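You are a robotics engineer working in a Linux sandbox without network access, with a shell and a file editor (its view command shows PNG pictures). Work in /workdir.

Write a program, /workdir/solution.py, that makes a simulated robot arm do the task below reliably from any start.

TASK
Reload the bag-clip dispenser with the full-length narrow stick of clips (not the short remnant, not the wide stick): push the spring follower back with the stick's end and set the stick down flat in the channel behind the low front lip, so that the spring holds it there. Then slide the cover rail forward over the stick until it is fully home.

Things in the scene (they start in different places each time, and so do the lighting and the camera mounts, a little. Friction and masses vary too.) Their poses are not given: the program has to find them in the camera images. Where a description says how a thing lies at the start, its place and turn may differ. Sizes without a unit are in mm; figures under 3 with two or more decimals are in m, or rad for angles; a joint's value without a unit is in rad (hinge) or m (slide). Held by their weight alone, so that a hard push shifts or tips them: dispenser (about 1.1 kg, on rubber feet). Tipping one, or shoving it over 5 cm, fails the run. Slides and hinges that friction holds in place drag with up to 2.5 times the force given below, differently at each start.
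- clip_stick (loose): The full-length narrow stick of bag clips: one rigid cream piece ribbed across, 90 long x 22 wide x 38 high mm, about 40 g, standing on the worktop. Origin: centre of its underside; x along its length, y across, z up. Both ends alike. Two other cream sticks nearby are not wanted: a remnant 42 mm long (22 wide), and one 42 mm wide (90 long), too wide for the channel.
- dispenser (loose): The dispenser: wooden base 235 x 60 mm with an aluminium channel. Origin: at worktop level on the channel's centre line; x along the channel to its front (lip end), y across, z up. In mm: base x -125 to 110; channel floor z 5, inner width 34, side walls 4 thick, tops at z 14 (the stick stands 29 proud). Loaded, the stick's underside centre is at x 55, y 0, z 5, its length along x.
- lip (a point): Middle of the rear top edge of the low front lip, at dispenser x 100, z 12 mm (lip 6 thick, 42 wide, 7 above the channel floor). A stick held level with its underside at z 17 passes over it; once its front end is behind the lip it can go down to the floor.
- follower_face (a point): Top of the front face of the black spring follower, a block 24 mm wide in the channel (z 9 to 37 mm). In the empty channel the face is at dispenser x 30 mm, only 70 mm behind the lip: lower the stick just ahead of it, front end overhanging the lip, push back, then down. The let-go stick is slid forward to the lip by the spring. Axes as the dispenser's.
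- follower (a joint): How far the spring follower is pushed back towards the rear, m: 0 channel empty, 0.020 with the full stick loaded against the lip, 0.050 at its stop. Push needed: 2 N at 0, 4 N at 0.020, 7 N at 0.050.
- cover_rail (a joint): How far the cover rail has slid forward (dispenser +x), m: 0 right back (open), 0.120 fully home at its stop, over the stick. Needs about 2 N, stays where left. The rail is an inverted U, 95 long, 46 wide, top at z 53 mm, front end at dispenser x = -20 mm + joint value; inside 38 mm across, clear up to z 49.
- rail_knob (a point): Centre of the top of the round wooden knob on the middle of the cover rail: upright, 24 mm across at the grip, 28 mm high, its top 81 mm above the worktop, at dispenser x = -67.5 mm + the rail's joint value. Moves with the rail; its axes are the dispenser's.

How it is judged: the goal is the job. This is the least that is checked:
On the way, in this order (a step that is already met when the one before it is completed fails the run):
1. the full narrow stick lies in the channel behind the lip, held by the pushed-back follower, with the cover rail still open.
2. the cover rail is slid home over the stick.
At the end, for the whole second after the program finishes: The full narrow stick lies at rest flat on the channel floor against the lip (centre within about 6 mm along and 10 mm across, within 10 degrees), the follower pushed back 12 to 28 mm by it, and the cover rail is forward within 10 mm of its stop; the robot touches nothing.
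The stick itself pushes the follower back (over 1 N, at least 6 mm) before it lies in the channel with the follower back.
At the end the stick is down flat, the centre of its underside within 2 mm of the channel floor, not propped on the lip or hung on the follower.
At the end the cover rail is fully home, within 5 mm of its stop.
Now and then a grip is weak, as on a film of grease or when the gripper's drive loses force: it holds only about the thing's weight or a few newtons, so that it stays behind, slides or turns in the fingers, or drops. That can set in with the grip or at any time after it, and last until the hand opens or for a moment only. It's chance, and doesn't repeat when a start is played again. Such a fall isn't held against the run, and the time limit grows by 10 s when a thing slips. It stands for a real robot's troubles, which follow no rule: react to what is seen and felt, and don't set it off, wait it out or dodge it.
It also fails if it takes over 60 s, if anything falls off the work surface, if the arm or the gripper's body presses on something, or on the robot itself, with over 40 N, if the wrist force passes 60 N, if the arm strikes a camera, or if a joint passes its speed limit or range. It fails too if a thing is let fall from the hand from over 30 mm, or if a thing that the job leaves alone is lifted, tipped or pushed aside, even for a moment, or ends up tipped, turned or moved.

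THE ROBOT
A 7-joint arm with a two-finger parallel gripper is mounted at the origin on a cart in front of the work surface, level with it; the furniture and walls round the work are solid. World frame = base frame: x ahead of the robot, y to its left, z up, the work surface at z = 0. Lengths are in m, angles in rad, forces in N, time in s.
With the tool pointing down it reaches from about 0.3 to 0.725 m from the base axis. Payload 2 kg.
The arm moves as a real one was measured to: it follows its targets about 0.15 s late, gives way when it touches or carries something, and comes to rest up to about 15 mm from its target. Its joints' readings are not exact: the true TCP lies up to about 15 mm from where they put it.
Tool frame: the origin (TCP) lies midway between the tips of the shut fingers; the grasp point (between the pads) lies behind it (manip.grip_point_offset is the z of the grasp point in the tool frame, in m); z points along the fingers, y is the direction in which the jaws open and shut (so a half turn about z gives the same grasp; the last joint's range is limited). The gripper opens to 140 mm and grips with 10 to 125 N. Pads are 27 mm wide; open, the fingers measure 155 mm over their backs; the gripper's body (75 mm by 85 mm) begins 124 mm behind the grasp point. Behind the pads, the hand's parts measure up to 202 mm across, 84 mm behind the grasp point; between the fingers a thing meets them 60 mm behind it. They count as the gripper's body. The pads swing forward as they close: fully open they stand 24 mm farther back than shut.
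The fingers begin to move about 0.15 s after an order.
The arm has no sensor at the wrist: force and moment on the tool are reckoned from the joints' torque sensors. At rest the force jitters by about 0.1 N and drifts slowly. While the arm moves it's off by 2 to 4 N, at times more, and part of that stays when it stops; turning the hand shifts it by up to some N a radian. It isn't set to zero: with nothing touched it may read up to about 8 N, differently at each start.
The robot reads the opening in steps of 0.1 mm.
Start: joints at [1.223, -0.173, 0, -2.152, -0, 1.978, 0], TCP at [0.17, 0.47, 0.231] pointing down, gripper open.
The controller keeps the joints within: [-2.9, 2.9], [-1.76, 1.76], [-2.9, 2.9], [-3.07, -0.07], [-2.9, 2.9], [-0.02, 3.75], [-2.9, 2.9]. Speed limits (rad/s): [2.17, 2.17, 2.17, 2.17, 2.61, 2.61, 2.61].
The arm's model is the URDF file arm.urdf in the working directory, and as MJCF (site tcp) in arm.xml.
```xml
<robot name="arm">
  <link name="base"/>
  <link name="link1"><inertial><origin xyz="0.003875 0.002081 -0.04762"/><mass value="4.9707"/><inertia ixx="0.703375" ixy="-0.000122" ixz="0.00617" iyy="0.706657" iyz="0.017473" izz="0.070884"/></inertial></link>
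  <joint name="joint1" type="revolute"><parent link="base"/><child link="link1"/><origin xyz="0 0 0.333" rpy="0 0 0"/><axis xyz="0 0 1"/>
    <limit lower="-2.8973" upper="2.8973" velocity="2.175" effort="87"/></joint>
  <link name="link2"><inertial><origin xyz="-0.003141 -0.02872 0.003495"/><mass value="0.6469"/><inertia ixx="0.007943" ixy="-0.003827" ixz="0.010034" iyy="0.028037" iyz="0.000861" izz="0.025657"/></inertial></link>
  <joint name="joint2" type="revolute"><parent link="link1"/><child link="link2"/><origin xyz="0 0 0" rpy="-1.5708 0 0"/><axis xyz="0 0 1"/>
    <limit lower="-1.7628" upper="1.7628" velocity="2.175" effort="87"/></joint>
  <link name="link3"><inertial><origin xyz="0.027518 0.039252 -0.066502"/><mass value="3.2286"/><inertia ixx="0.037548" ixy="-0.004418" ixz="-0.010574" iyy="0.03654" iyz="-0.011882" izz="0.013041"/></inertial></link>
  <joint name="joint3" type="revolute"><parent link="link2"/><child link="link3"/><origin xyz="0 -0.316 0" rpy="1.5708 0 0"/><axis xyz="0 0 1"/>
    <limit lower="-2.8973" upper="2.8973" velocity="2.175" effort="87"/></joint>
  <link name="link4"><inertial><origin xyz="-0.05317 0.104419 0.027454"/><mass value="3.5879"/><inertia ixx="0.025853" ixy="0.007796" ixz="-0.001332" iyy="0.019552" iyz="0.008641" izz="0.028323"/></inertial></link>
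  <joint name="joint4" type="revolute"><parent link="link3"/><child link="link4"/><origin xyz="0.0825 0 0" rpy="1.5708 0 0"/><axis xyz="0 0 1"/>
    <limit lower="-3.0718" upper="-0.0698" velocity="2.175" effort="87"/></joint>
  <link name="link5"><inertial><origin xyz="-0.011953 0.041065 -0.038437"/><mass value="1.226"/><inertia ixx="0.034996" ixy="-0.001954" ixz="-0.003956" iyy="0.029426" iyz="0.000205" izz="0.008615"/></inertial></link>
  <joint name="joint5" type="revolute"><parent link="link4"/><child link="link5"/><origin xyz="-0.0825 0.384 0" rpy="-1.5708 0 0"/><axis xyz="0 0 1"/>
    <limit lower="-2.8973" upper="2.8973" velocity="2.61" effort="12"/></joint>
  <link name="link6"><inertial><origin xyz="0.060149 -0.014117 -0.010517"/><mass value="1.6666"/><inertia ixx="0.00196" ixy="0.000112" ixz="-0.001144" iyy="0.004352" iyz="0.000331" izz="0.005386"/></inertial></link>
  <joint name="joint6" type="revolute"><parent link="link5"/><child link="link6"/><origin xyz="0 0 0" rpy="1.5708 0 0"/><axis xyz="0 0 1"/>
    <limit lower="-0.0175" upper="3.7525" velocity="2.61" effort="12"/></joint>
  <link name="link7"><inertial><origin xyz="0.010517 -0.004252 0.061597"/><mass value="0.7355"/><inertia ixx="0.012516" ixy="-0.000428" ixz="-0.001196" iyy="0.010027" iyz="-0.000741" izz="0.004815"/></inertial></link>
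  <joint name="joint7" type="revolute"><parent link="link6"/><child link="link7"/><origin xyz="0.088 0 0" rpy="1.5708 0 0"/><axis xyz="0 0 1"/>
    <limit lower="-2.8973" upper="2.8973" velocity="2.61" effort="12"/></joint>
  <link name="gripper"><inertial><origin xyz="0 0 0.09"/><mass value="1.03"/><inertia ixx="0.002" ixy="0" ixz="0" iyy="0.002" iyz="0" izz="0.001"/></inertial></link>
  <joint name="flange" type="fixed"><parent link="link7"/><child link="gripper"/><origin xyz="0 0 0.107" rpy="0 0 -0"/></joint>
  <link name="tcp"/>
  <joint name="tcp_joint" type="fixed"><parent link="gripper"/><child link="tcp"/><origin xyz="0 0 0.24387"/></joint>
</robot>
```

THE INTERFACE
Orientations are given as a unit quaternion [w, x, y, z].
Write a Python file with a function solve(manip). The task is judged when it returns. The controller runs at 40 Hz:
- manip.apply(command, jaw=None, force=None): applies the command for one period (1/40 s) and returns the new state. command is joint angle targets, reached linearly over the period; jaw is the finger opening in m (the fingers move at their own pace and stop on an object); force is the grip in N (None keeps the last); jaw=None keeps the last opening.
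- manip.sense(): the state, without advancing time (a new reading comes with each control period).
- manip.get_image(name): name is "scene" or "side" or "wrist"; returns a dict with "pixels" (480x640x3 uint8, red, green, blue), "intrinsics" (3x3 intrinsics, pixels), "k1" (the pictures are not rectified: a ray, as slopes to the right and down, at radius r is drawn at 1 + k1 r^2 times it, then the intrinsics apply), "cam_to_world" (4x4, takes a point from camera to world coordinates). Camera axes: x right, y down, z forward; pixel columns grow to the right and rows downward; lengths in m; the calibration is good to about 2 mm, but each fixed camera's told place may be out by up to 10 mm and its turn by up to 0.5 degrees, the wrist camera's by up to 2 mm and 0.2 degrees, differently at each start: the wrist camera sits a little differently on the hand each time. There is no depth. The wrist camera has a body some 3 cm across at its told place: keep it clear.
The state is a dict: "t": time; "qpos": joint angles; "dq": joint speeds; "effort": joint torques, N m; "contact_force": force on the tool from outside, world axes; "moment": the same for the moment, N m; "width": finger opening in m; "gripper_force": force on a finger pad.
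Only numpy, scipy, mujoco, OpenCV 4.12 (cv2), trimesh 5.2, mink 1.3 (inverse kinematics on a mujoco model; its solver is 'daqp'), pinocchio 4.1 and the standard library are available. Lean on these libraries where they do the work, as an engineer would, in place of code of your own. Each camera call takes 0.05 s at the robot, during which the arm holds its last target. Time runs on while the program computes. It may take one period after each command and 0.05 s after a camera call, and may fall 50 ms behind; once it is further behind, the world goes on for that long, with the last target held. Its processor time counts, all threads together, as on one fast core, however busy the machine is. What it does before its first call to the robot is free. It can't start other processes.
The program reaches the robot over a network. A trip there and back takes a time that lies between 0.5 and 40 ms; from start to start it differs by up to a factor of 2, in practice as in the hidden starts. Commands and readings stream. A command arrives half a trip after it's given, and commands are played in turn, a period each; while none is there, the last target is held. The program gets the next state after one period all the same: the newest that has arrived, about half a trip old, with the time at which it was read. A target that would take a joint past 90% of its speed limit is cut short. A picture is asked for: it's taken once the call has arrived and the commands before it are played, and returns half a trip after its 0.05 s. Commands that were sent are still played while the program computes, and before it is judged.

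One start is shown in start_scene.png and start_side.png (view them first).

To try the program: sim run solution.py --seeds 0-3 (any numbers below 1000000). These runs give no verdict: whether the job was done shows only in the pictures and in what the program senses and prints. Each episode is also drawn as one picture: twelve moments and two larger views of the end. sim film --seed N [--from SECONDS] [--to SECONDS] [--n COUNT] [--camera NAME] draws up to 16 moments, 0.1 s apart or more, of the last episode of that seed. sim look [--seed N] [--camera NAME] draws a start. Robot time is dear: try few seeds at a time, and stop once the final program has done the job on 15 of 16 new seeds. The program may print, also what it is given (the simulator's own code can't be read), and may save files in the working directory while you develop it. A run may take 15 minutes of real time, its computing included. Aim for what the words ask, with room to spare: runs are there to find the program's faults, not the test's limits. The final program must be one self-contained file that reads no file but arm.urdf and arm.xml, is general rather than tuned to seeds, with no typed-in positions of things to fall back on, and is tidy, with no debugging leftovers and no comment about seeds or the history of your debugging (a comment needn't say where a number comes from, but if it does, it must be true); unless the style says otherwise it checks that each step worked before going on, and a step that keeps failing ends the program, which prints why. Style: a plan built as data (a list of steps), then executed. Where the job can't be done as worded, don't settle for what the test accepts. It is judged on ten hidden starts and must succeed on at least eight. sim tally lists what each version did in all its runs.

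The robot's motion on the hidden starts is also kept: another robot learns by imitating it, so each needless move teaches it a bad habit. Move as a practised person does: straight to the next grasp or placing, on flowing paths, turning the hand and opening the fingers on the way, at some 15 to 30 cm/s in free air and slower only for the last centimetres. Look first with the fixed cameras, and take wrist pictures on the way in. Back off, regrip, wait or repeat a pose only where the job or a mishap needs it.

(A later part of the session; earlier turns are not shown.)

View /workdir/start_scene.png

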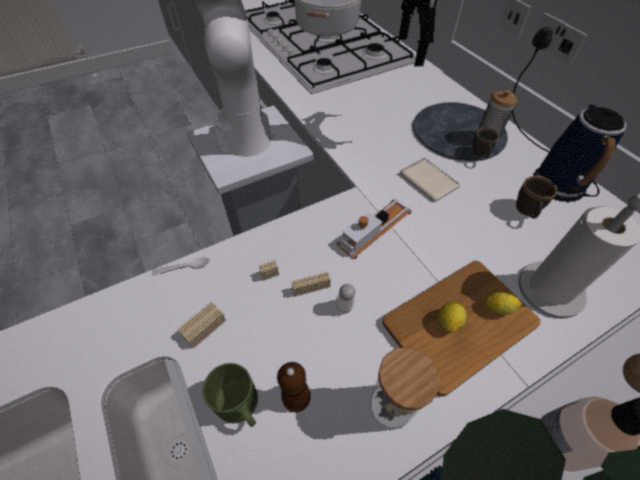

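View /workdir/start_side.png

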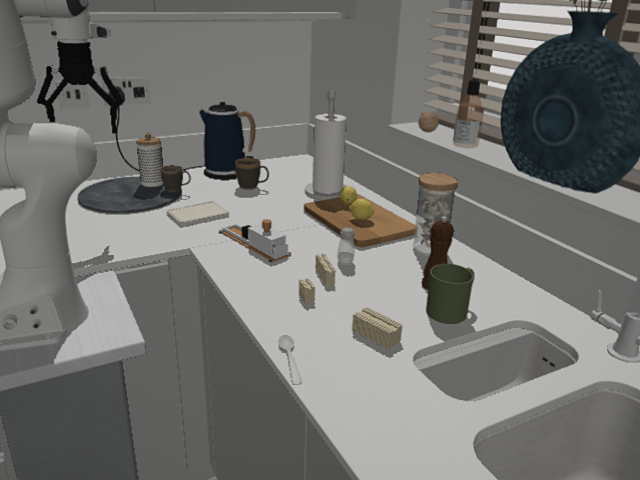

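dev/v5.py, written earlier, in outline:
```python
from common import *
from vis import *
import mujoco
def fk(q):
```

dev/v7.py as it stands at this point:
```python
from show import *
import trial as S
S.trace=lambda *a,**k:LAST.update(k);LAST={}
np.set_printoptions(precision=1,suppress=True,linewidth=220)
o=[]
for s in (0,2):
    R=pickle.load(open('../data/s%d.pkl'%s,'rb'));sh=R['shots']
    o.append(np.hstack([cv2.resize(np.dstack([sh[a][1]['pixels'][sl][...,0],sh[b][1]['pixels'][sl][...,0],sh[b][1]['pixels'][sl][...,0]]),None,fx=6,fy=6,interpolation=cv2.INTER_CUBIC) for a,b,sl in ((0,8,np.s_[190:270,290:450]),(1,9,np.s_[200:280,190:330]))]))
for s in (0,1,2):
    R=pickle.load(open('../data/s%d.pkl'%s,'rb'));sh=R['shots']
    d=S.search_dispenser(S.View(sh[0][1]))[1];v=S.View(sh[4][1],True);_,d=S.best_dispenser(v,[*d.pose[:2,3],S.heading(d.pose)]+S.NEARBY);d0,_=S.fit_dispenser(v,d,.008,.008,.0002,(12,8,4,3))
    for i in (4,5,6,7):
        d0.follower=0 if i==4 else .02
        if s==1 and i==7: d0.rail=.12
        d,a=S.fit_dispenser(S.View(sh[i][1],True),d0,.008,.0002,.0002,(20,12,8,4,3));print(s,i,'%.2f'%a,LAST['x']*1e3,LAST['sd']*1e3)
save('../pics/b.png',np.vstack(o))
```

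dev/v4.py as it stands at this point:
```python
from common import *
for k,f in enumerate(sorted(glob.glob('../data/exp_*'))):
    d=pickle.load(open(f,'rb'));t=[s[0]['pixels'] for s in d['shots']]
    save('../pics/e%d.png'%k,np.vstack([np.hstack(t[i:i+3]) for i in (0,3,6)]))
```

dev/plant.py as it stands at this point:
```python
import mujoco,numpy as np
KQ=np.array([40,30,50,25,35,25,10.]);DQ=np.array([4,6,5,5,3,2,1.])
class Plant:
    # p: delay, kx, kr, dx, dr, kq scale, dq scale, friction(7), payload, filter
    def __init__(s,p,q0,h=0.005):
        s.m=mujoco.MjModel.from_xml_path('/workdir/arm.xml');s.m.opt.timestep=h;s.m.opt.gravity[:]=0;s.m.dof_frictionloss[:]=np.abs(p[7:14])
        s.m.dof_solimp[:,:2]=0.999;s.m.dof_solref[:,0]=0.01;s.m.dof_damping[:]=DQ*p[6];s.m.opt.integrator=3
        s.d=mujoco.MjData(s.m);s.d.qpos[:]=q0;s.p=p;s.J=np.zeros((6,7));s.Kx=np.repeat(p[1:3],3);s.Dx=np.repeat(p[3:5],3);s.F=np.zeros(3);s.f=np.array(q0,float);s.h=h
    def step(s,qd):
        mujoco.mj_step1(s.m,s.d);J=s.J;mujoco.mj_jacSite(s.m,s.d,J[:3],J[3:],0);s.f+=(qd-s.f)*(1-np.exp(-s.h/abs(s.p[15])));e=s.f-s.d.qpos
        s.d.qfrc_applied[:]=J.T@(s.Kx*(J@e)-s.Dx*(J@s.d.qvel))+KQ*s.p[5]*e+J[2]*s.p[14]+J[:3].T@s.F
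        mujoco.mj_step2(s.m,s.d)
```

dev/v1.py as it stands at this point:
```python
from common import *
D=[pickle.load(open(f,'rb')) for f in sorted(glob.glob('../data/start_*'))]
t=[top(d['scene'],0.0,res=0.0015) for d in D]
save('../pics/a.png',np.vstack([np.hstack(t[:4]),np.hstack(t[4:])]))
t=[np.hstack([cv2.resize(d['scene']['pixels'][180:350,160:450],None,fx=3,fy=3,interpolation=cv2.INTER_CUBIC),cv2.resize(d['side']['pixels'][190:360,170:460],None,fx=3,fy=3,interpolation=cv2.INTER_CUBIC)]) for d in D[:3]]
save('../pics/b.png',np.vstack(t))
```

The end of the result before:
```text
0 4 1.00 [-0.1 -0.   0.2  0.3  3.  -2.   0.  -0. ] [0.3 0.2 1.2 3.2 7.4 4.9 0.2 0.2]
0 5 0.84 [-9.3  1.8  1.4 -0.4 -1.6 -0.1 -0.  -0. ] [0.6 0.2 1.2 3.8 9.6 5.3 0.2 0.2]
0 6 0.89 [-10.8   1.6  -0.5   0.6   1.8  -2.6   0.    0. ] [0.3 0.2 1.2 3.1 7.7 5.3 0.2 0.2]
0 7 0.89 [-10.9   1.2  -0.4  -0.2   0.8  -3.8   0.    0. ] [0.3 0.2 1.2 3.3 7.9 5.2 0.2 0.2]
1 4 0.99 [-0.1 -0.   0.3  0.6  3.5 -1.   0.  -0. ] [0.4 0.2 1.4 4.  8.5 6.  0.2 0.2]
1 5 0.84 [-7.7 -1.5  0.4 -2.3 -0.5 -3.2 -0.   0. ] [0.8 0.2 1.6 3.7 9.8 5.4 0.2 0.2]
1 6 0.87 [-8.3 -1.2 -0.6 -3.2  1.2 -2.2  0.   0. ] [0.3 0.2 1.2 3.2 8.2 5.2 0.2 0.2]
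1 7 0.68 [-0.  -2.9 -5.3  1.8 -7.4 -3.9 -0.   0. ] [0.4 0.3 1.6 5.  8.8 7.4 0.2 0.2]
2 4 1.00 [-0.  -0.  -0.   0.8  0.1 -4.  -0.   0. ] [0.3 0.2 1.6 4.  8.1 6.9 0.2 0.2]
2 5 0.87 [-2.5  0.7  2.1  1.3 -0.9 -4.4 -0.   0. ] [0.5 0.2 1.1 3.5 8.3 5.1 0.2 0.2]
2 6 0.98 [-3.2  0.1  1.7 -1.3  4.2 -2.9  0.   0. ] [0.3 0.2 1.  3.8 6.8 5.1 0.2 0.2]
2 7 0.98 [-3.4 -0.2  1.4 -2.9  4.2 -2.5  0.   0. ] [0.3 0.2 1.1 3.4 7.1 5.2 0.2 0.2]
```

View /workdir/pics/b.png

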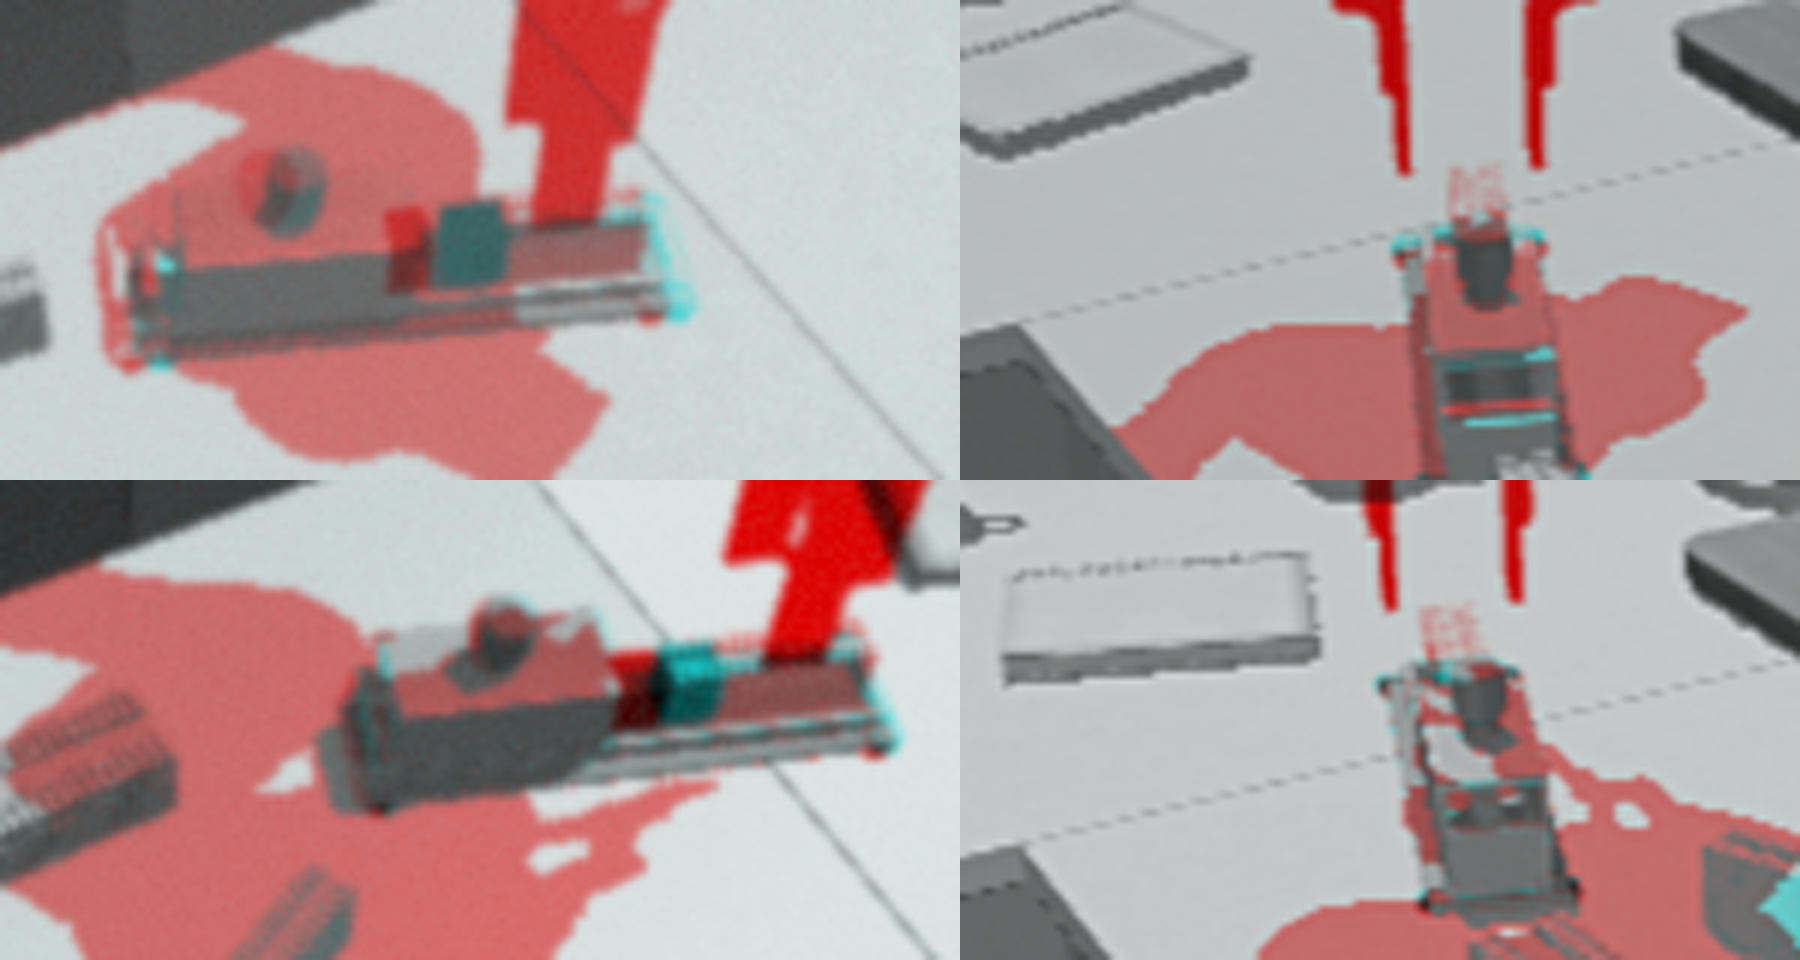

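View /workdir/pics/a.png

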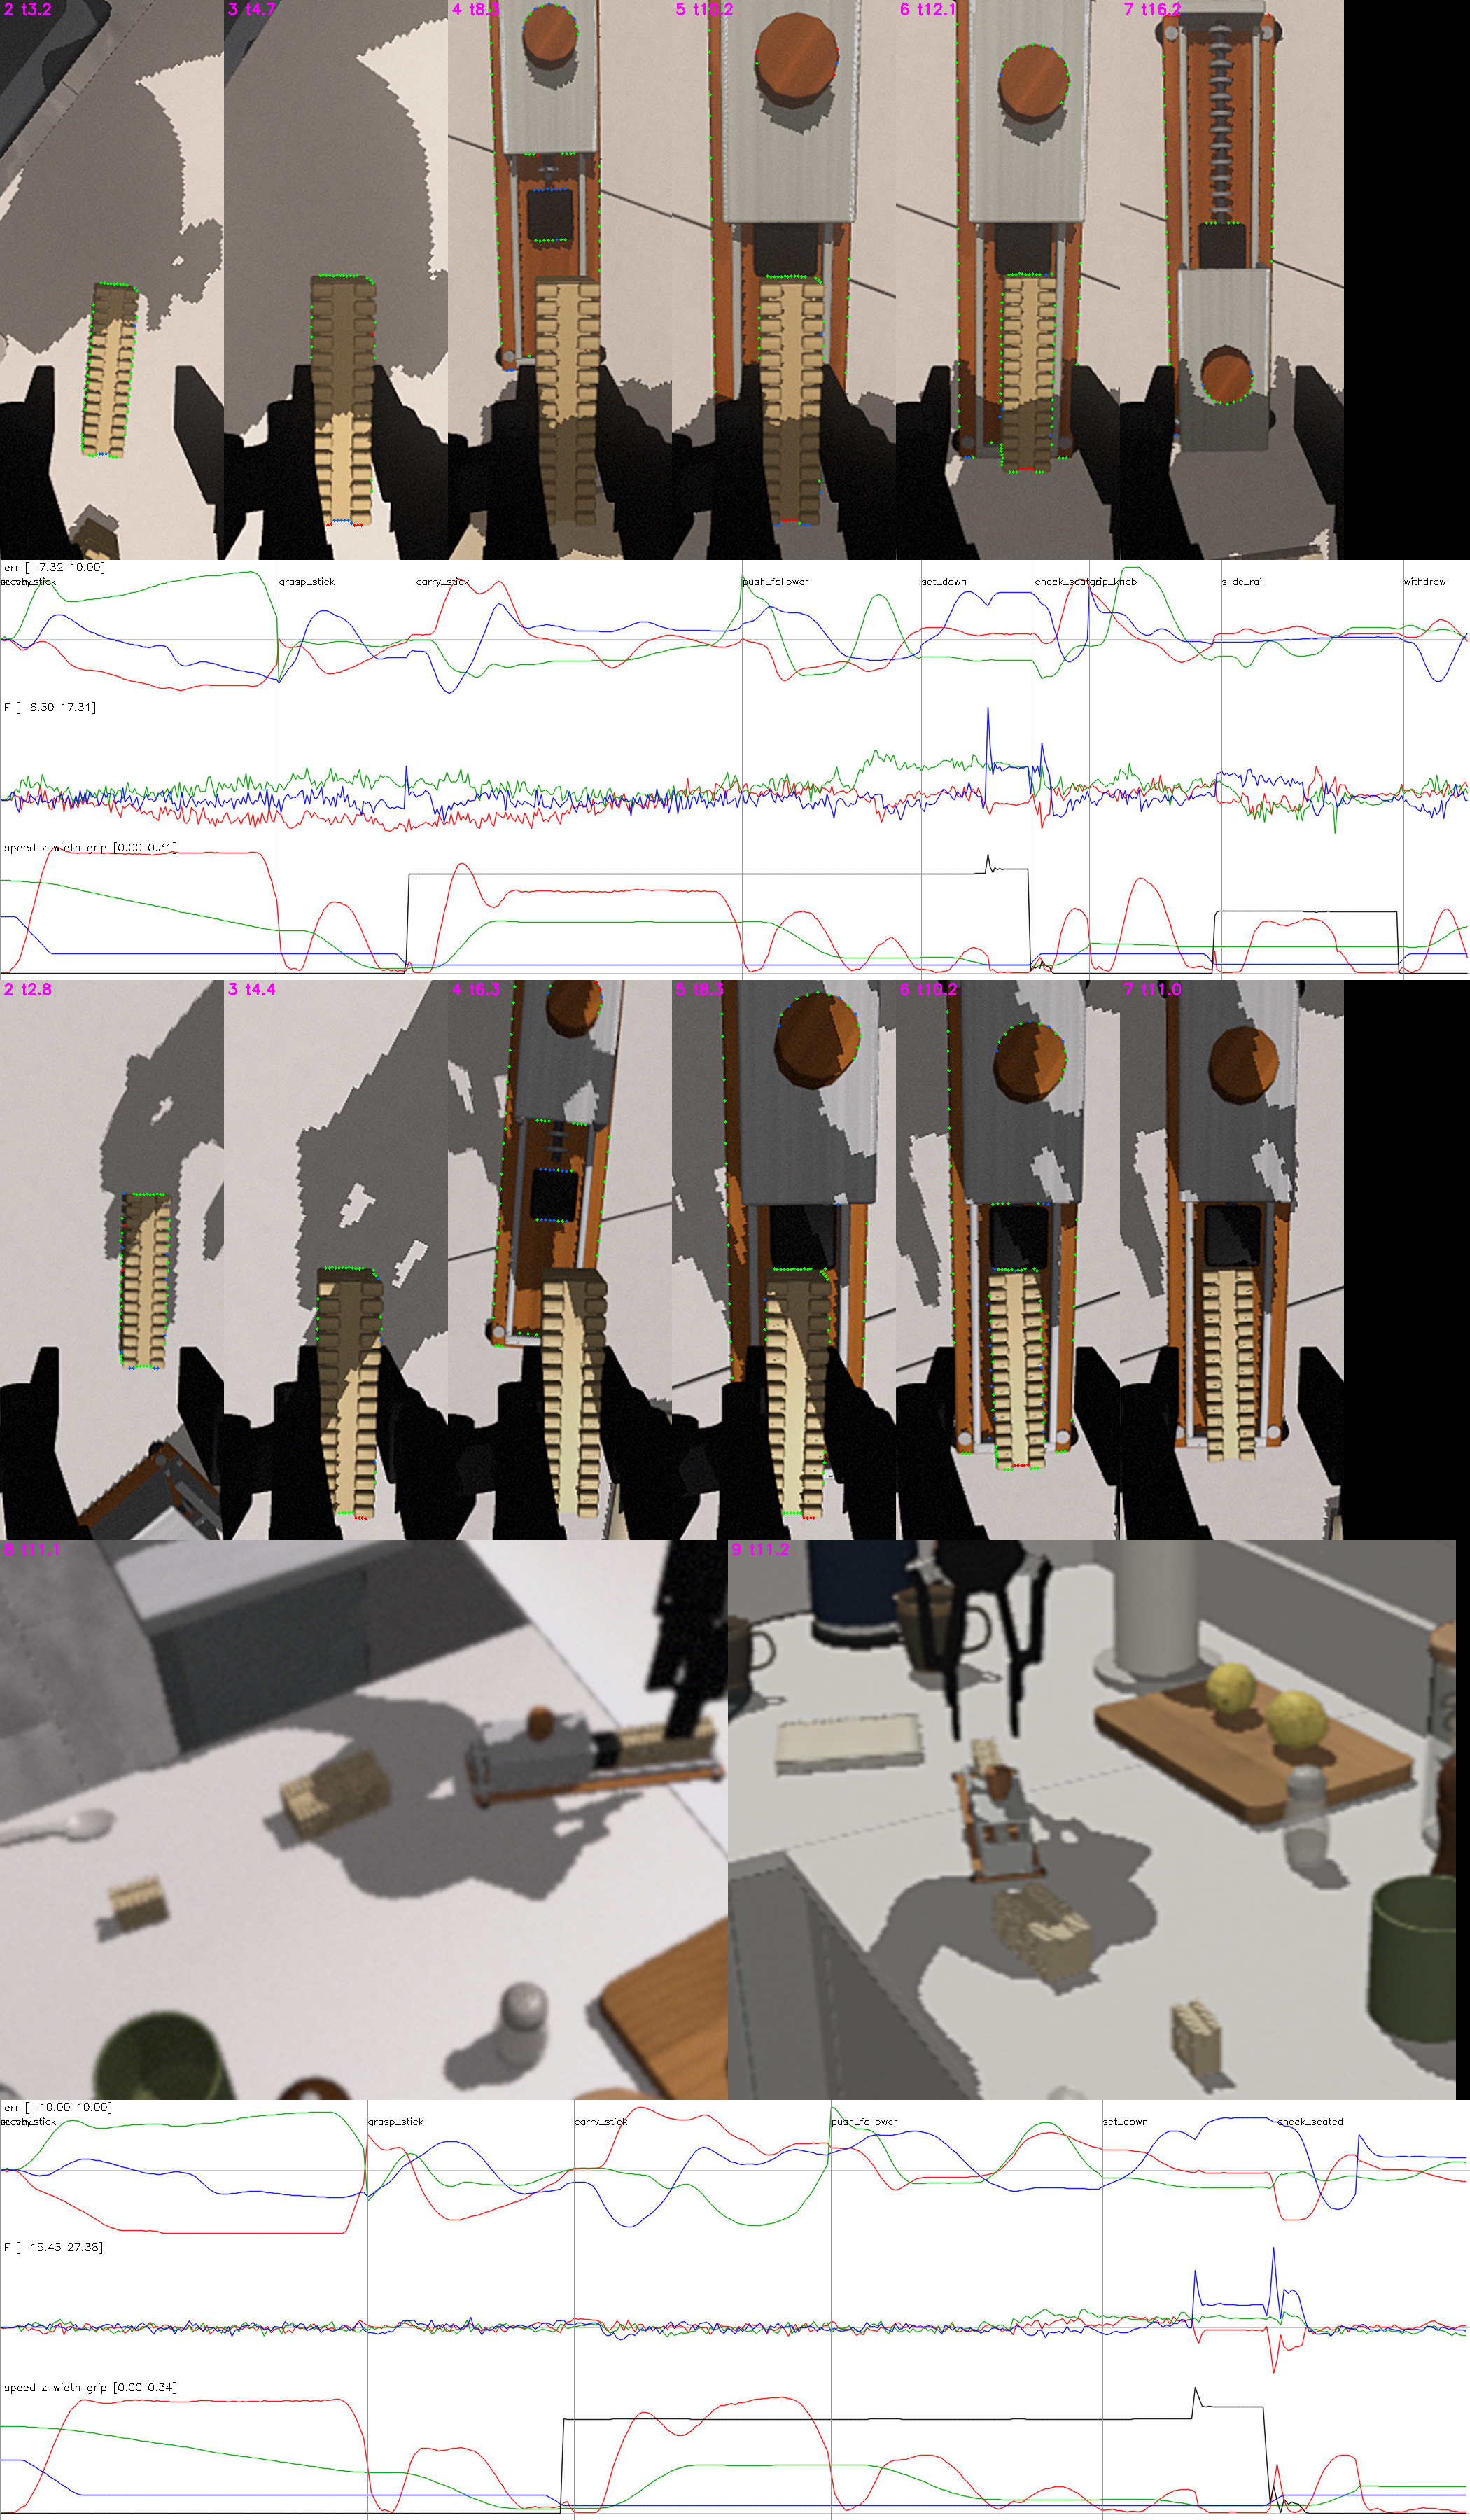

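```bash
cd /workdir; cat > dev/exp2.py <<'E'
def push_follower(job):
    arm = job.arm
    xy, z, yaw = hand_for(job, ENTRY_X, PUSH_Z)
    arm.glide(xy, yaw=yaw, ramp=0.3)
    arm.glide(z=z, speed=0.15, ramp=0.55); arm.finish(settle=0.4)
    d0=job.dispenser; F0=np.array(arm.state['contact_force']); seen=d0
    arm.glide(hand_for(job, SEAT_X-6*MM, PUSH_Z)[0], speed=0.015, ramp=0.3)
    global trace
    tr=trace; trace=lambda k,**a: tr(k,**a) if k=='tick' else None
    for i in range(14):
        F=[]; arm.run(0.25,lambda:F.append(arm.state['contact_force']))
        view = arm.look()
        seen, a = fit_dispenser(view, seen, 0.003, 0.0001, 0.01, (12,8, 4, 3))
        rel = np.linalg.inv(seen.pose) @ view.pose @ np.linalg.inv(job.mount) @ job.held
        print('     %.2f stick in disp'%a,(rel[:3,3]*1e3).round(1),'disp moved',((np.linalg.inv(d0.pose)@seen.pose)[:3,3]*1e3).round(1),'F',((np.mean(F,0)-F0)@d0.pose[:3,:3]).round(1))
    raise StepFailed('exp')
E
cat dev/p1.py dev/p2.py dev/tail.py dev/exp2.py > dev/trial2.py; sim run dev/trial2.py --seeds 0-1 | grep -v '#'
```

```text
seed 0: ran (14.87 s, 0.06 s of it while the program computed)
  peaks (forces smoothed over 0.04 s; joint_speed as a share of its limit): {'wrist_N': 5.77, 'joint_speed': 0.34}
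  printed:
    0.00 survey
    0.17 reach_stick
    3.01 grasp_stick
          {'held': '[3.1 0.6 5.5]', 'centre': '[-0.3  0.   5.4]', 'w': '20.3'}
    4.53 carry_stick
    6.37 push_follower
         0.91 stick in disp [79.3 -2.8 39.4] disp moved [ 2.8  1.9 -0.1] F [-0.5  0.4  0.1]
         0.98 stick in disp [78.6 -2.9 41.9] disp moved [ 2.7  1.8 -0.3] F [-2.   1.3  0.9]
         0.96 stick in disp [75.  -2.6 42.5] disp moved [2.6 1.9 0.5] F [-0.6  1.9 -0.5]
         0.92 stick in disp [70.8 -2.6 41.8] disp moved [2.6 1.9 0.7] F [-0.8  2.5  0.7]
         0.91 stick in disp [65.8 -2.9 40.9] disp moved [2.5 1.9 0.7] F [1.4 1.2 0.1]
         0.87 stick in disp [61.8 -2.9 40.7] disp moved [2.3 1.9 0.7] F [-0.  1.  1.]
         0.87 stick in disp [58.  -2.9 40.9] disp moved [2.2 2.  0.5] F [1.9 1.6 1.3]
         0.86 stick in disp [54.2 -2.9 40.7] disp moved [2.3 1.9 0.6] F [2.8 1.6 0.9]
         0.86 stick in disp [50.5 -2.9 40.7] disp moved [2.3 2.  0.5] F [3.  1.5 2.2]
         0.86 stick in disp [46.7 -2.8 40.8] disp moved [2.3 2.  0.4] F [ 2.3  1.6 -0.4]
         0.86 stick in disp [43.1 -2.9 41.2] disp moved [ 2.1  2.  -0.1] F [3.5 1.6 0. ]
         0.86 stick in disp [41.3 -2.6 41. ] disp moved [ 2.1  2.1 -0.2] F [ 4.  -0.6  0.4]
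         0.86 stick in disp [41.  -2.4 40.9] disp moved [ 2.1  2.  -0.2] F [ 3.8 -0.5 -0.1]
         0.86 stick in disp [41.  -2.4 40.9] disp moved [ 2.1  2.  -0.2] F [ 4.1 -0.  -0.3]
    failed push_follower exp
    REC 4204669290
seed 1: ran (16.58 s)
  peaks (forces smoothed over 0.04 s; joint_speed as a share of its limit): {'wrist_N': 5.89, 'joint_speed': 0.42}
  printed:
    0.00 survey
    0.16 reach_stick
    3.19 grasp_stick
          {'held': '[-1.3 -1.4  5.7]', 'centre': '[-0.4 -0.   4.5]', 'w': '20.3'}
    4.73 carry_stick
    8.27 push_follower
         0.96 stick in disp [78.9 -1.1 39.9] disp moved [ 3.4  0.  -0.2] F [-0.1 -0.3 -1.3]
         0.96 stick in disp [77.2 -1.4 40. ] disp moved [ 3.4  0.  -0.3] F [-1.1 -1.6 -0.8]
         0.96 stick in disp [74.7 -2.2 40.3] disp moved [3.3 0.  0.3] F [ 3.  -3.3 -0.9]
         0.94 stick in disp [69.4 -2.1 41.9] disp moved [3.2 0.1 0.4] F [ 3.2 -3.9 -1.8]
         0.94 stick in disp [64.4 -1.8 42. ] disp moved [3.2 0.2 0.5] F [ 2.3 -3.  -1.2]
         0.84 stick in disp [60.4 -1.6 41.3] disp moved [3.1 0.2 1. ] F [ 3.1 -3.8 -0.8]
         0.72 stick in disp [57.2 -0.8 41.2] disp moved [2.5 0.2 0.4] F [ 2.4 -3.1 -0. ]
         0.72 stick in disp [53.4 -0.6 41.1] disp moved [2.5 0.2 0.3] F [ 4.4 -2.9  1. ]
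         0.72 stick in disp [49.6 -0.6 41.3] disp moved [ 2.5  0.2 -0. ] F [ 6.2 -3.   2.7]
         0.72 stick in disp [46.1 -0.4 41.2] disp moved [ 2.5  0.3 -0.2] F [ 5.1 -3.6  0.8]
         0.71 stick in disp [42.4 -0.4 41.2] disp moved [ 2.5  0.3 -0.2] F [ 5.8 -3.5  1.5]
         0.72 stick in disp [40.7 -0.4 41.3] disp moved [ 2.6  0.3 -0.3] F [ 5.9 -4.4  0.8]
         0.72 stick in disp [40.2 -0.5 41.4] disp moved [ 2.6  0.3 -0.4] F [ 6.8 -4.1 -0.7]
         0.72 stick in disp [40.3 -0.4 41.4] disp moved [ 2.5  0.3 -0.5] F [ 6.8 -4.  -0.5]
    failed push_follower exp
    REC 4206968964
seed 0 drawn, picture: /workdir/pics/film_28_0.png
seed 1 drawn, picture: /workdir/pics/film_28_1.png
2 run
```

```bash
cd /workdir/dev; cat > sysid3.py <<'E'
from v5 import *
from multiprocessing import Pool
from plant import KQ,DQ
np.set_printoptions(precision=3,suppress=True,linewidth=200)
def load(t,Q,q):
    tt=[];QQ=[]
    for i in range(len(t)):
        if i and t[i]-t[i-1]>0.03: tt.append(t[i]-0.025);QQ.append(Q[i-1])
        tt.append(t[i]);QQ.append(Q[i])
    return t,q,np.array(tt),np.array(QQ)
R=[]
for s in (0,1,2):
    D=pickle.load(open('../data/s%d.pkl'%s,'rb'));n=[x[2] for x in D['steps'] if x[1]=='push_follower'][0]+45;S=D['states'][:n]
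    R.append(load(np.array([x[1]['t'] for x in S]),np.array([x[0][0] for x in S]),np.array([x[1]['qpos'] for x in S])))
for f in sorted(glob.glob('../data/exp_*')):
    L=pickle.load(open(f,'rb'))['log'];R.append(load(np.array([l[2]['t'] for l in L]),np.array([l[1] for l in L]),np.array([l[2]['qpos'] for l in L])))
# p: filter, kx,kr,dx,dr, kq7, dq7, fr7, payload, delays6
def sim(p,full=False):
    out=[]
    for k,(t,q,tt,QQ) in enumerate(R):
        m=mujoco.MjModel.from_xml_path('/workdir/arm.xml');m.opt.timestep=h=0.005;m.opt.gravity[:]=0;m.dof_frictionloss[:]=p[19:26];m.dof_solimp[:,:2]=0.999;m.dof_solref[:,0]=0.01;m.dof_damping[:]=p[12:19];m.opt.integrator=3
        d=mujoco.MjData(m);d.qpos[:]=q[0];J=np.zeros((6,7));Kx=np.repeat(p[1:3],3);Dx=np.repeat(p[3:5],3);f=q[0].copy();al=1-np.exp(-h/p[0])
        T=np.arange(t[0],t[-1],h);U=np.stack([np.interp(T-p[27+k],tt,QQ[:,j]) for j in range(7)],1);o=[]
        for u in U:
            o.append(d.qpos.copy());mujoco.mj_step1(m,d);mujoco.mj_jacSite(m,d,J[:3],J[3:],0);f+=(u-f)*al;e=f-d.qpos
            d.qfrc_applied[:]=J.T@(Kx*(J@e)-Dx*(J@d.qvel))+p[5:12]*e-J[2]*p[26];mujoco.mj_step2(m,d)
        o=np.array(o);e=np.stack([np.interp(t,T,o[:,j]) for j in range(7)],1)-q;out.append(e*1e3)
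    return out if full else np.concatenate(out).ravel()
p0=np.r_[0.03,620,18,18,2.3,KQ*2,DQ*1.75,2.3,1.2,1,0.9,1.5,1.9,0.5,3,[0.09]*6];x=np.zeros(len(p0))
if __name__=='__main__':
 with Pool(4) as pool:
  for it in range(14):
    r=pool.map(sim,[p0*np.exp(x)]+[p0*np.exp(x+0.03*e) for e in np.eye(len(x))]);J=np.array([(y-r[0])/0.03 for y in r[1:]]).T
    c=[x-np.linalg.solve(J.T@J+(l+50)*np.eye(len(x)),J.T@r[0]+50*x) for l in (30,300,3e3,3e4)]
    x=c[np.argmin([(y**2).sum() for y in pool.map(sim,c)])]
  p=p0*np.exp(x);print(p[:5],p[5:12],p[12:19],p[19:26],p[26:],sep='\n');o=sim(p,True)
  for e in o: print(np.sqrt((e**2).mean(0)))
  save('../pics/a.png',np.vstack([plot(e,w=1500,h=180) for e in o]));np.save('plant3.npy',p)
E
time OMP_NUM_THREADS=1 python sysid3.py
```

View /workdir/pics/a.png

```text
[  0.043 575.223  10.623  17.011   1.47 ]
[138.514  82.459  34.592  43.326 142.688  47.115  10.529]
[11.026 10.237 11.854  6.727  3.256  3.168  0.739]
[1.522 1.628 0.727 0.926 1.6   1.777 0.396]
[3.598 0.085 0.075 0.086 0.087 0.078 0.085]
[1.689 2.88  2.395 4.8   1.256 2.129 2.155]
[2.378 2.949 4.323 3.874 2.165 3.965 2.07 ]
[1.243 2.728 1.485 3.996 0.927 2.904 2.532]
[2.134 1.396 2.658 3.344 2.464 2.248 3.094]
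[2.237 1.587 2.161 3.583 2.077 2.277 2.71 ]
[1.858 1.957 2.742 3.001 1.712 2.378 2.527]
WARNING: Nan, Inf or huge value in QACC at DOF 5. The simulation is unstable. Time = 0.3400.

WARNING: Nan, Inf or huge value in QACC at DOF 0. The simulation is unstable. Time = 0.2900.

WARNING: Nan, Inf or huge value in QACC at DOF 0. The simulation is unstable. Time = 6.9150.

WARNING: Nan, Inf or huge value in QACC at DOF 0. The simulation is unstable. Time = 3.7100.

WARNING: Nan, Inf or huge value in QACC at DOF 0. The simulation is unstable. Time = 0.3900.

WARNING: Nan, Inf or huge value in QACC at DOF 0. The simulation is unstable. Time = 0.3000.

WARNING: Nan, Inf or huge value in QACC at DOF 2. The simulation is unstable. Time = 10.2200.

WARNING: Nan, Inf or huge value in QACC at DOF 0. The simulation is unstable. Time = 0.3400.

WARNING: Nan, Inf or huge value in QACC at DOF 2. The simulation is unstable. Time = 3.6150.

WARNING: Nan, Inf or huge value in QACC at DOF 0. The simulation is unstable. Time = 0.3050.

WARNING: Nan, Inf or huge value in QACC at DOF 0. The simulation is unstable. Time = 0.3350.

WARNING: Nan, Inf or huge value in QACC at DOF 1. The simulation is unstable. Time = 0.3650.

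WARNING: Nan, Inf or huge value in QACC at DOF 0. The simulation is unstable. Time = 6.2300.

WARNING: Nan, Inf or huge value in QACC at DOF 5. The simulation is unstable. Time = 5.1400.

WARNING: Nan, Inf or huge value in QACC at DOF 0. The simulation is unstable. Time = 0.3250.

WARNING: Nan, Inf or huge value in QACC at DOF 0. The simulation is unstable. Time = 3.4500.

WARNING: Nan, Inf or huge value in QACC at DOF 0. The simulation is unstable. Time = 0.8150.

WARNING: Nan, Inf or huge value in QACC at DOF 0. The simulation is unstable. Time = 0.4750.

WARNING: Nan, Inf or huge value in QACC at DOF 0. The simulation is unstable. Time = 1.2250.

WARNING: Nan, Inf or huge value in QACC at DOF 0. The simulation is unstable. Time = 0.3650.

WARNING: Nan, Inf or huge value in QACC at DOF 1. The simulation is unstable. Time = 0.4500.

WARNING: Nan, Inf or huge value in QACC at DOF 0. The simulation is unstable. Time = 0.4000.

WARNING: Nan, Inf or huge value in QACC at DOF 0. The simulation is unstable. Time = 0.6550.

WARNING: Nan, Inf or huge value in QACC at DOF 1. The simulation is unstable. Time = 3.7100.

WARNING: Nan, Inf or huge value in QACC at DOF 4. The simulation is unstable. Time = 0.3650.

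WARNING: Nan, Inf or huge value in QACC at DOF 0. The simulation is unstable. Time = 3.2150.

WARNING: Nan, Inf or huge value in QACC at DOF 0. The simulation is unstable. Time = 0.5500.

WARNING: Nan, Inf or huge value in QACC at DOF 0. The simulation is unstable. Time = 4.5700.

WARNING: Nan, Inf or huge value in QACC at DOF 0. The simulation is unstable. Time = 0.5100.

WARNING: Nan, Inf or huge value in QACC at DOF 0. The simulation is unstable. Time = 2.1500.

WARNING: Nan, Inf or huge value in QACC at DOF 0. The simulation is unstable. Time = 2.5000.

WARNING: Nan, Inf or huge value in QACC at DOF 4. The simulation is unstable. Time = 0.3600.

WARNING: Nan, Inf or huge value in QACC at DOF 0. The simulation is unstable. Time = 0.4050.

WARNING: Nan, Inf or huge value in QACC at DOF 0. The simulation is unstable. Time = 7.2250.

WARNING: Nan, Inf or huge value in QACC at DOF 3. The simulation is unstable. Time = 0.3900.

WARNING: Nan, Inf or huge value in QACC at DOF 0. The simulation is unstable. Time = 0.4800.

WARNING: Nan, Inf or huge value in QACC at DOF 0. The simulation is unstable. Time = 0.4250.

WARNING: Nan, Inf or huge value in QACC at DOF 0. The simulation is unstable. Time = 0.3950.

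WARNING: Nan, Inf or huge value in QACC at DOF 0. The simulation is unstable. Time = 9.3600.

WARNING: Nan, Inf or huge value in QACC at DOF 0. The simulation is unstable. Time = 0.4400.

WARNING: Nan, Inf or huge value in QACC at DOF 0. The simulation is unstable. Time = 9.4100.

WARNING: Nan, Inf or huge value in QACC at DOF 1. The simulation is unstable. Time = 8.6350.

WARNING: Nan, Inf or huge value in QACC at DOF 0. The simulation is unstable. Time = 0.8400.

WARNING: Nan, Inf or huge value in QACC at DOF 0. The simulation is unstable. Time = 1.5600.

WARNING: Nan, Inf or huge value in QACC at DOF 0. The simulation is unstable. Time = 0.4750.

WARNING: Nan, Inf or huge value in QACC at DOF 0. The simulation is unstable. Time = 2.8250.

WARNING: Nan, Inf or huge value in QACC at DOF 0. The simulation is unstable. Time = 3.3750.

WARNING: Nan, Inf or huge value in QACC at DOF 5. The simulation is unstable. Time = 0.3400.

WARNING: Nan, Inf or huge value in QACC at DOF 2. The simulation is unstable. Time = 0.8000.

WARNING: Nan, Inf or huge value in QACC at DOF 0. The simulation is unstable. Time = 0.3450.

WARNING: Nan, Inf or huge value in QACC at DOF 0. The simulation is unstable. Time = 3.1150.

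WARNING: Nan, Inf or huge value in QACC at DOF 3. The simulation is unstable. Time = 1.7350.

WARNING: Nan, Inf or huge value in QACC at DOF 0. The simulation is unstable. Time = 0.4550.

WARNING: Nan, Inf or huge value in QACC at DOF 0. The simulation is unstable. Time = 0.3200.

WARNING: Nan, Inf or huge value in QACC at DOF 0. The simulation is unstable. Time = 0.3500.

WARNING: Nan, Inf or huge value in QACC at DOF 0. The simulation is unstable. Time = 0.5050.

WARNING: Nan, Inf or huge value in QACC at DOF 0. The simulation is unstable. Time = 0.4350.

WARNING: Nan, Inf or huge value in QACC at DOF 0. The simulation is unstable. Time = 1.2750.

WARNING: Nan, Inf or huge value in QACC at DOF 0. The simulation is unstable. Time = 0.3800.

WARNING: Nan, Inf or huge value in QACC at DOF 0. The simulation is unstable. Time = 0.7100.

WARNING: Nan, Inf or huge value in QACC at DOF 0. The simulation is unstable. Time = 0.3400.

WARNING: Nan, Inf or huge value in QACC at DOF 0. The simulation is unstable. Time = 1.7150.

WARNING: Nan, Inf or huge value in QACC at DOF 0. The simulation is unstable. Time = 0.4100.

WARNING: Nan, Inf or huge value in QACC at DOF 0. The simulation is unstable. Time = 0.3250.

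WARNING: Nan, Inf or huge value in QACC at DOF 0. The simulation is unstable. Time = 1.3950.

WARNING: Nan, Inf or huge value in QACC at DOF 0. The simulation is unstable. Time = 0.8300.

WARNING: Nan, Inf or huge value in QACC at DOF 0. The simulation is unstable. Time = 0.4000.

WARNING: Nan, Inf or huge value in QACC at DOF 0. The simulation is unstable. Time = 0.6600.

WARNING: Nan, Inf or huge value in QACC at DOF 0. The simulation is unstable. Time = 0.9650.

WARNING: Nan, Inf or huge value in QACC at DOF 0. The simulation is unstable. Time = 0.3150.

WARNING: Nan, Inf or huge value in QACC at DOF 0. The simulation is unstable. Time = 0.7600.

WARNING: Nan, Inf or huge value in QACC at DOF 2. The simulation is unstable. Time = 0.4350.

WARNING: Nan, Inf or huge value in QACC at DOF 0. The simulation is unstable. Time = 1.8000.

WARNING: Nan, Inf or huge value in QACC at DOF 0. The simulation is unstable. Time = 0.4900.

WARNING: Nan, Inf or huge value in QACC at DOF 3. The simulation is unstable. Time = 1.3300.

WARNING: Nan, Inf or huge value in QACC at DOF 0. The simulation is unstable. Time = 0.4100.

WARNING: Nan, Inf or huge value in QACC at DOF 0. The simulation is unstable. Time = 2.9650.

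WARNING: Nan, Inf or huge value in QACC at DOF 0. The simulation is unstable. Time = 0.3900.

WARNING: Nan, Inf or huge value in QACC at DOF 0. The simulation is unstable. Time = 0.2600.

WARNING: Nan, Inf or huge value in QACC at DOF 0. The simulation is unstable. Time = 0.6450.

WARNING: Nan, Inf or huge value in QACC at DOF 1. The simulation is unstable. Time = 0.2400.

WARNING: Nan, Inf or huge value in QACC at DOF 0. The simulation is unstable. Time = 0.8200.

WARNING: Nan, Inf or huge value in QACC at DOF 3. The simulation is unstable. Time = 0.3250.

WARNING: Nan, Inf or huge value in QACC at DOF 0. The simulation is unstable. Time = 0.2650.

WARNING: Nan, Inf or huge value in QACC at DOF 0. The simulation is unstable. Time = 0.3000.

WARNING: Nan, Inf or huge value in QACC at DOF 0. The simulation is unstable. Time = 0.3650.

WARNING: Nan, Inf or huge value in QACC at DOF 0. The simulation is unstable. Time = 1.6500.

WARNING: Nan, Inf or huge value in QACC at DOF 0. The simulation is unstable. Time = 0.2550.

WARNING: Nan, Inf or huge value in QACC at DOF 0. The simulation is unstable. Time = 0.3050.

WARNING: Nan, Inf or huge value in QACC at DOF 0. The simulation is unstable. Time = 0.8900.

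WARNING: Nan, Inf or huge value in QACC at DOF 0. The simulation is unstable. Time = 0.2450.

WARNING: Nan, Inf or huge value in QACC at DOF 0. The simulation is unstable. Time = 0.4600.

WARNING: Nan, Inf or huge value in QACC at DOF 5. The simulation is unstable. Time = 0.4650.

WARNING: Nan, Inf or huge value in QACC at DOF 1. The simulation is unstable. Time = 0.3150.

WARNING: Nan, Inf or huge value in QACC at DOF 0. The simulation is unstable. Time = 3.5250.

WARNING: Nan, Inf or huge value in QACC at DOF 0. The simulation is unstable. Time = 0.3000.

WARNING: Nan, Inf or huge value in QACC at DOF 0. The simulation is unstable. Time = 2.6400.

WARNING: Nan, Inf or huge value in QACC at DOF 0. The simulation is unstable. Time = 1.9750.

WARNING: Nan, Inf or huge value in QACC at DOF 5. The simulation is unstable. Time = 0.3550.

WARNING: Nan, Inf or huge value in QACC at DOF 1. The simulation is unstable. Time = 0.4600.

WARNING: Nan, Inf or huge value in QACC at DOF 2. The simulation is unstable. Time = 0.3350.

WARNING: Nan, Inf or huge value in QACC at DOF 1. The simulation is unstable. Time = 0.8950.

WARNING: Nan, Inf or huge value in QACC at DOF 0. The simulation is unstable. Time = 0.3100.

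WARNING: Nan, Inf or huge value in QACC at DOF 5. The simulation is unstable. Time = 0.2500.

WARNING: Nan, Inf or huge value in QACC at DOF 0. The simulation is unstable. Time = 0.8100.

WARNING: Nan, Inf or huge value in QACC at DOF 2. The simulation is unstable. Time = 0.2650.

WARNING: Nan, Inf or huge value in QACC at DOF 0. The simulation is unstable. Time = 2.3200.

WARNING: Nan, Inf or huge value in QACC at DOF 0. The simulation is unstable. Time = 0.2450.

WARNING: Nan, Inf or huge value in QACC at DOF 0. The simulation is unstable. Time = 5.2850.

WARNING: Nan, Inf or huge value in QACC at DOF 0. The simulation is unstable. Time = 0.3900.

WARNING: Nan, Inf or huge value in QACC at DOF 0. The simulation is unstable. Time = 0.2450.

WARNING: Nan, Inf or huge value in QACC at DOF 0. The simulation is unstable. Time = 0.3300.

WARNING: Nan, Inf or huge value in QACC at DOF 0. The simulation is unstable. Time = 0.3250.

WARNING: Nan, Inf or huge value in QACC at DOF 5. The simulation is unstable. Time = 0.4350.

WARNING: Nan, Inf or huge value in QACC at DOF 1. The simulation is unstable. Time = 0.2500.

WARNING: Nan, Inf or huge value in QACC at DOF 2. The simulation is unstable. Time = 0.5450.

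WARNING: Nan, Inf or huge value in QACC at DOF 2. The simulation is unstable. Time = 0.4300.

WARNING: Nan, Inf or huge value in QACC at DOF 0. The simulation is unstable. Time = 0.7900.

WARNING: Nan, Inf or huge value in QACC at DOF 5. The simulation is unstable. Time = 0.2750.

WARNING: Nan, Inf or huge value in QACC at DOF 3. The simulation is unstable. Time = 0.7900.

WARNING: Nan, Inf or huge value in QACC at DOF 0. The simulation is unstable. Time = 0.4950.

WARNING: Nan, Inf or huge value in QACC at DOF 0. The simulation is unstable. Time = 0.3500.

WARNING: Nan, Inf or huge value in QACC at DOF 0. The simulation is unstable. Time = 0.3500.

WARNING: Nan, Inf or huge value in QACC at DOF 0. The simulation is unstable. Time = 1.3700.

WARNING: Nan, Inf or huge value in QACC at DOF 0. The simulation is unstable. Time = 0.5400.

WARNING: Nan, Inf or huge value in QACC at DOF 1. The simulation is unstable. Time = 0.2650.

WARNING: Nan, Inf or huge value in QACC at DOF 0. The simulation is unstable. Time = 0.4400.

WARNING: Nan, Inf or huge value in QACC at DOF 0. The simulation is unstable. Time = 0.3400.

WARNING: Nan, Inf or huge value in QACC at DOF 0. The simulation is unstable. Time = 0.3450.

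WARNING: Nan, Inf or huge value in QACC at DOF 1. The simulation is unstable. Time = 0.5300.

WARNING: Nan, Inf or huge value in QACC at DOF 0. The simulation is unstable. Time = 0.4050.

WARNING: Nan, Inf or huge value in QACC at DOF 0. The simulation is unstable. Time = 0.4150.

WARNING: Nan, Inf or huge value in QACC at DOF 4. The simulation is unstable. Time = 0.3100.

WARNING: Nan, Inf or huge value in QACC at DOF 0. The simulation is unstable. Time = 0.2700.

WARNING: Nan, Inf or huge value in QACC at DOF 0. The simulation is unstable. Time = 0.3400.

WARNING: Nan, Inf or huge value in QACC at DOF 0. The simulation is unstable. Time = 0.2800.

WARNING: Nan, Inf or huge value in QACC at DOF 2. The simulation is unstable. Time = 0.7600.

WARNING: Nan, Inf or huge value in QACC at DOF 2. The simulation is unstable. Time = 0.2800.

WARNING: Nan, Inf or huge value in QACC at DOF 0. The simulation is unstable. Time = 0.3400.

WARNING: Nan, Inf or huge value in QACC at DOF 1. The simulation is unstable. Time = 0.3150.

WARNING: Nan, Inf or huge value in QACC at DOF 2. The simulation is unstable. Time = 0.3500.

WARNING: Nan, Inf or huge value in QACC at DOF 3. The simulation is unstable. Time = 0.4550.

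WARNING: Nan, Inf or huge value in QACC at DOF 0. The simulation is unstable. Time = 0.5000.

WARNING: Nan, Inf or huge value in QACC at DOF 0. The simulation is unstable. Time = 0.3250.

WARNING: Nan, Inf or huge value in QACC at DOF 0. The simulation is unstable. Time = 0.4100.

WARNING: Nan, Inf or huge value in QACC at DOF 0. The simulation is unstable. Time = 0.3600.

WARNING: Nan, Inf or huge value in QACC at DOF 5. The simulation is unstable. Time = 0.3700.

WARNING: Nan, Inf or huge value in QACC at DOF 0. The simulation is unstable. Time = 0.3200.

WARNING: Nan, Inf or huge value in QACC at DOF 0. The simulation is unstable. Time = 0.3500.

WARNING: Nan, Inf or huge value in QACC at DOF 0. The simulation is unstable. Time = 0.3200.

WARNING: Nan, Inf or huge value in QACC at DOF 0. The simulation is unstable. Time = 0.3650.


real	0m39.129s
user	2m15.771s
sys	0m0.484s
```

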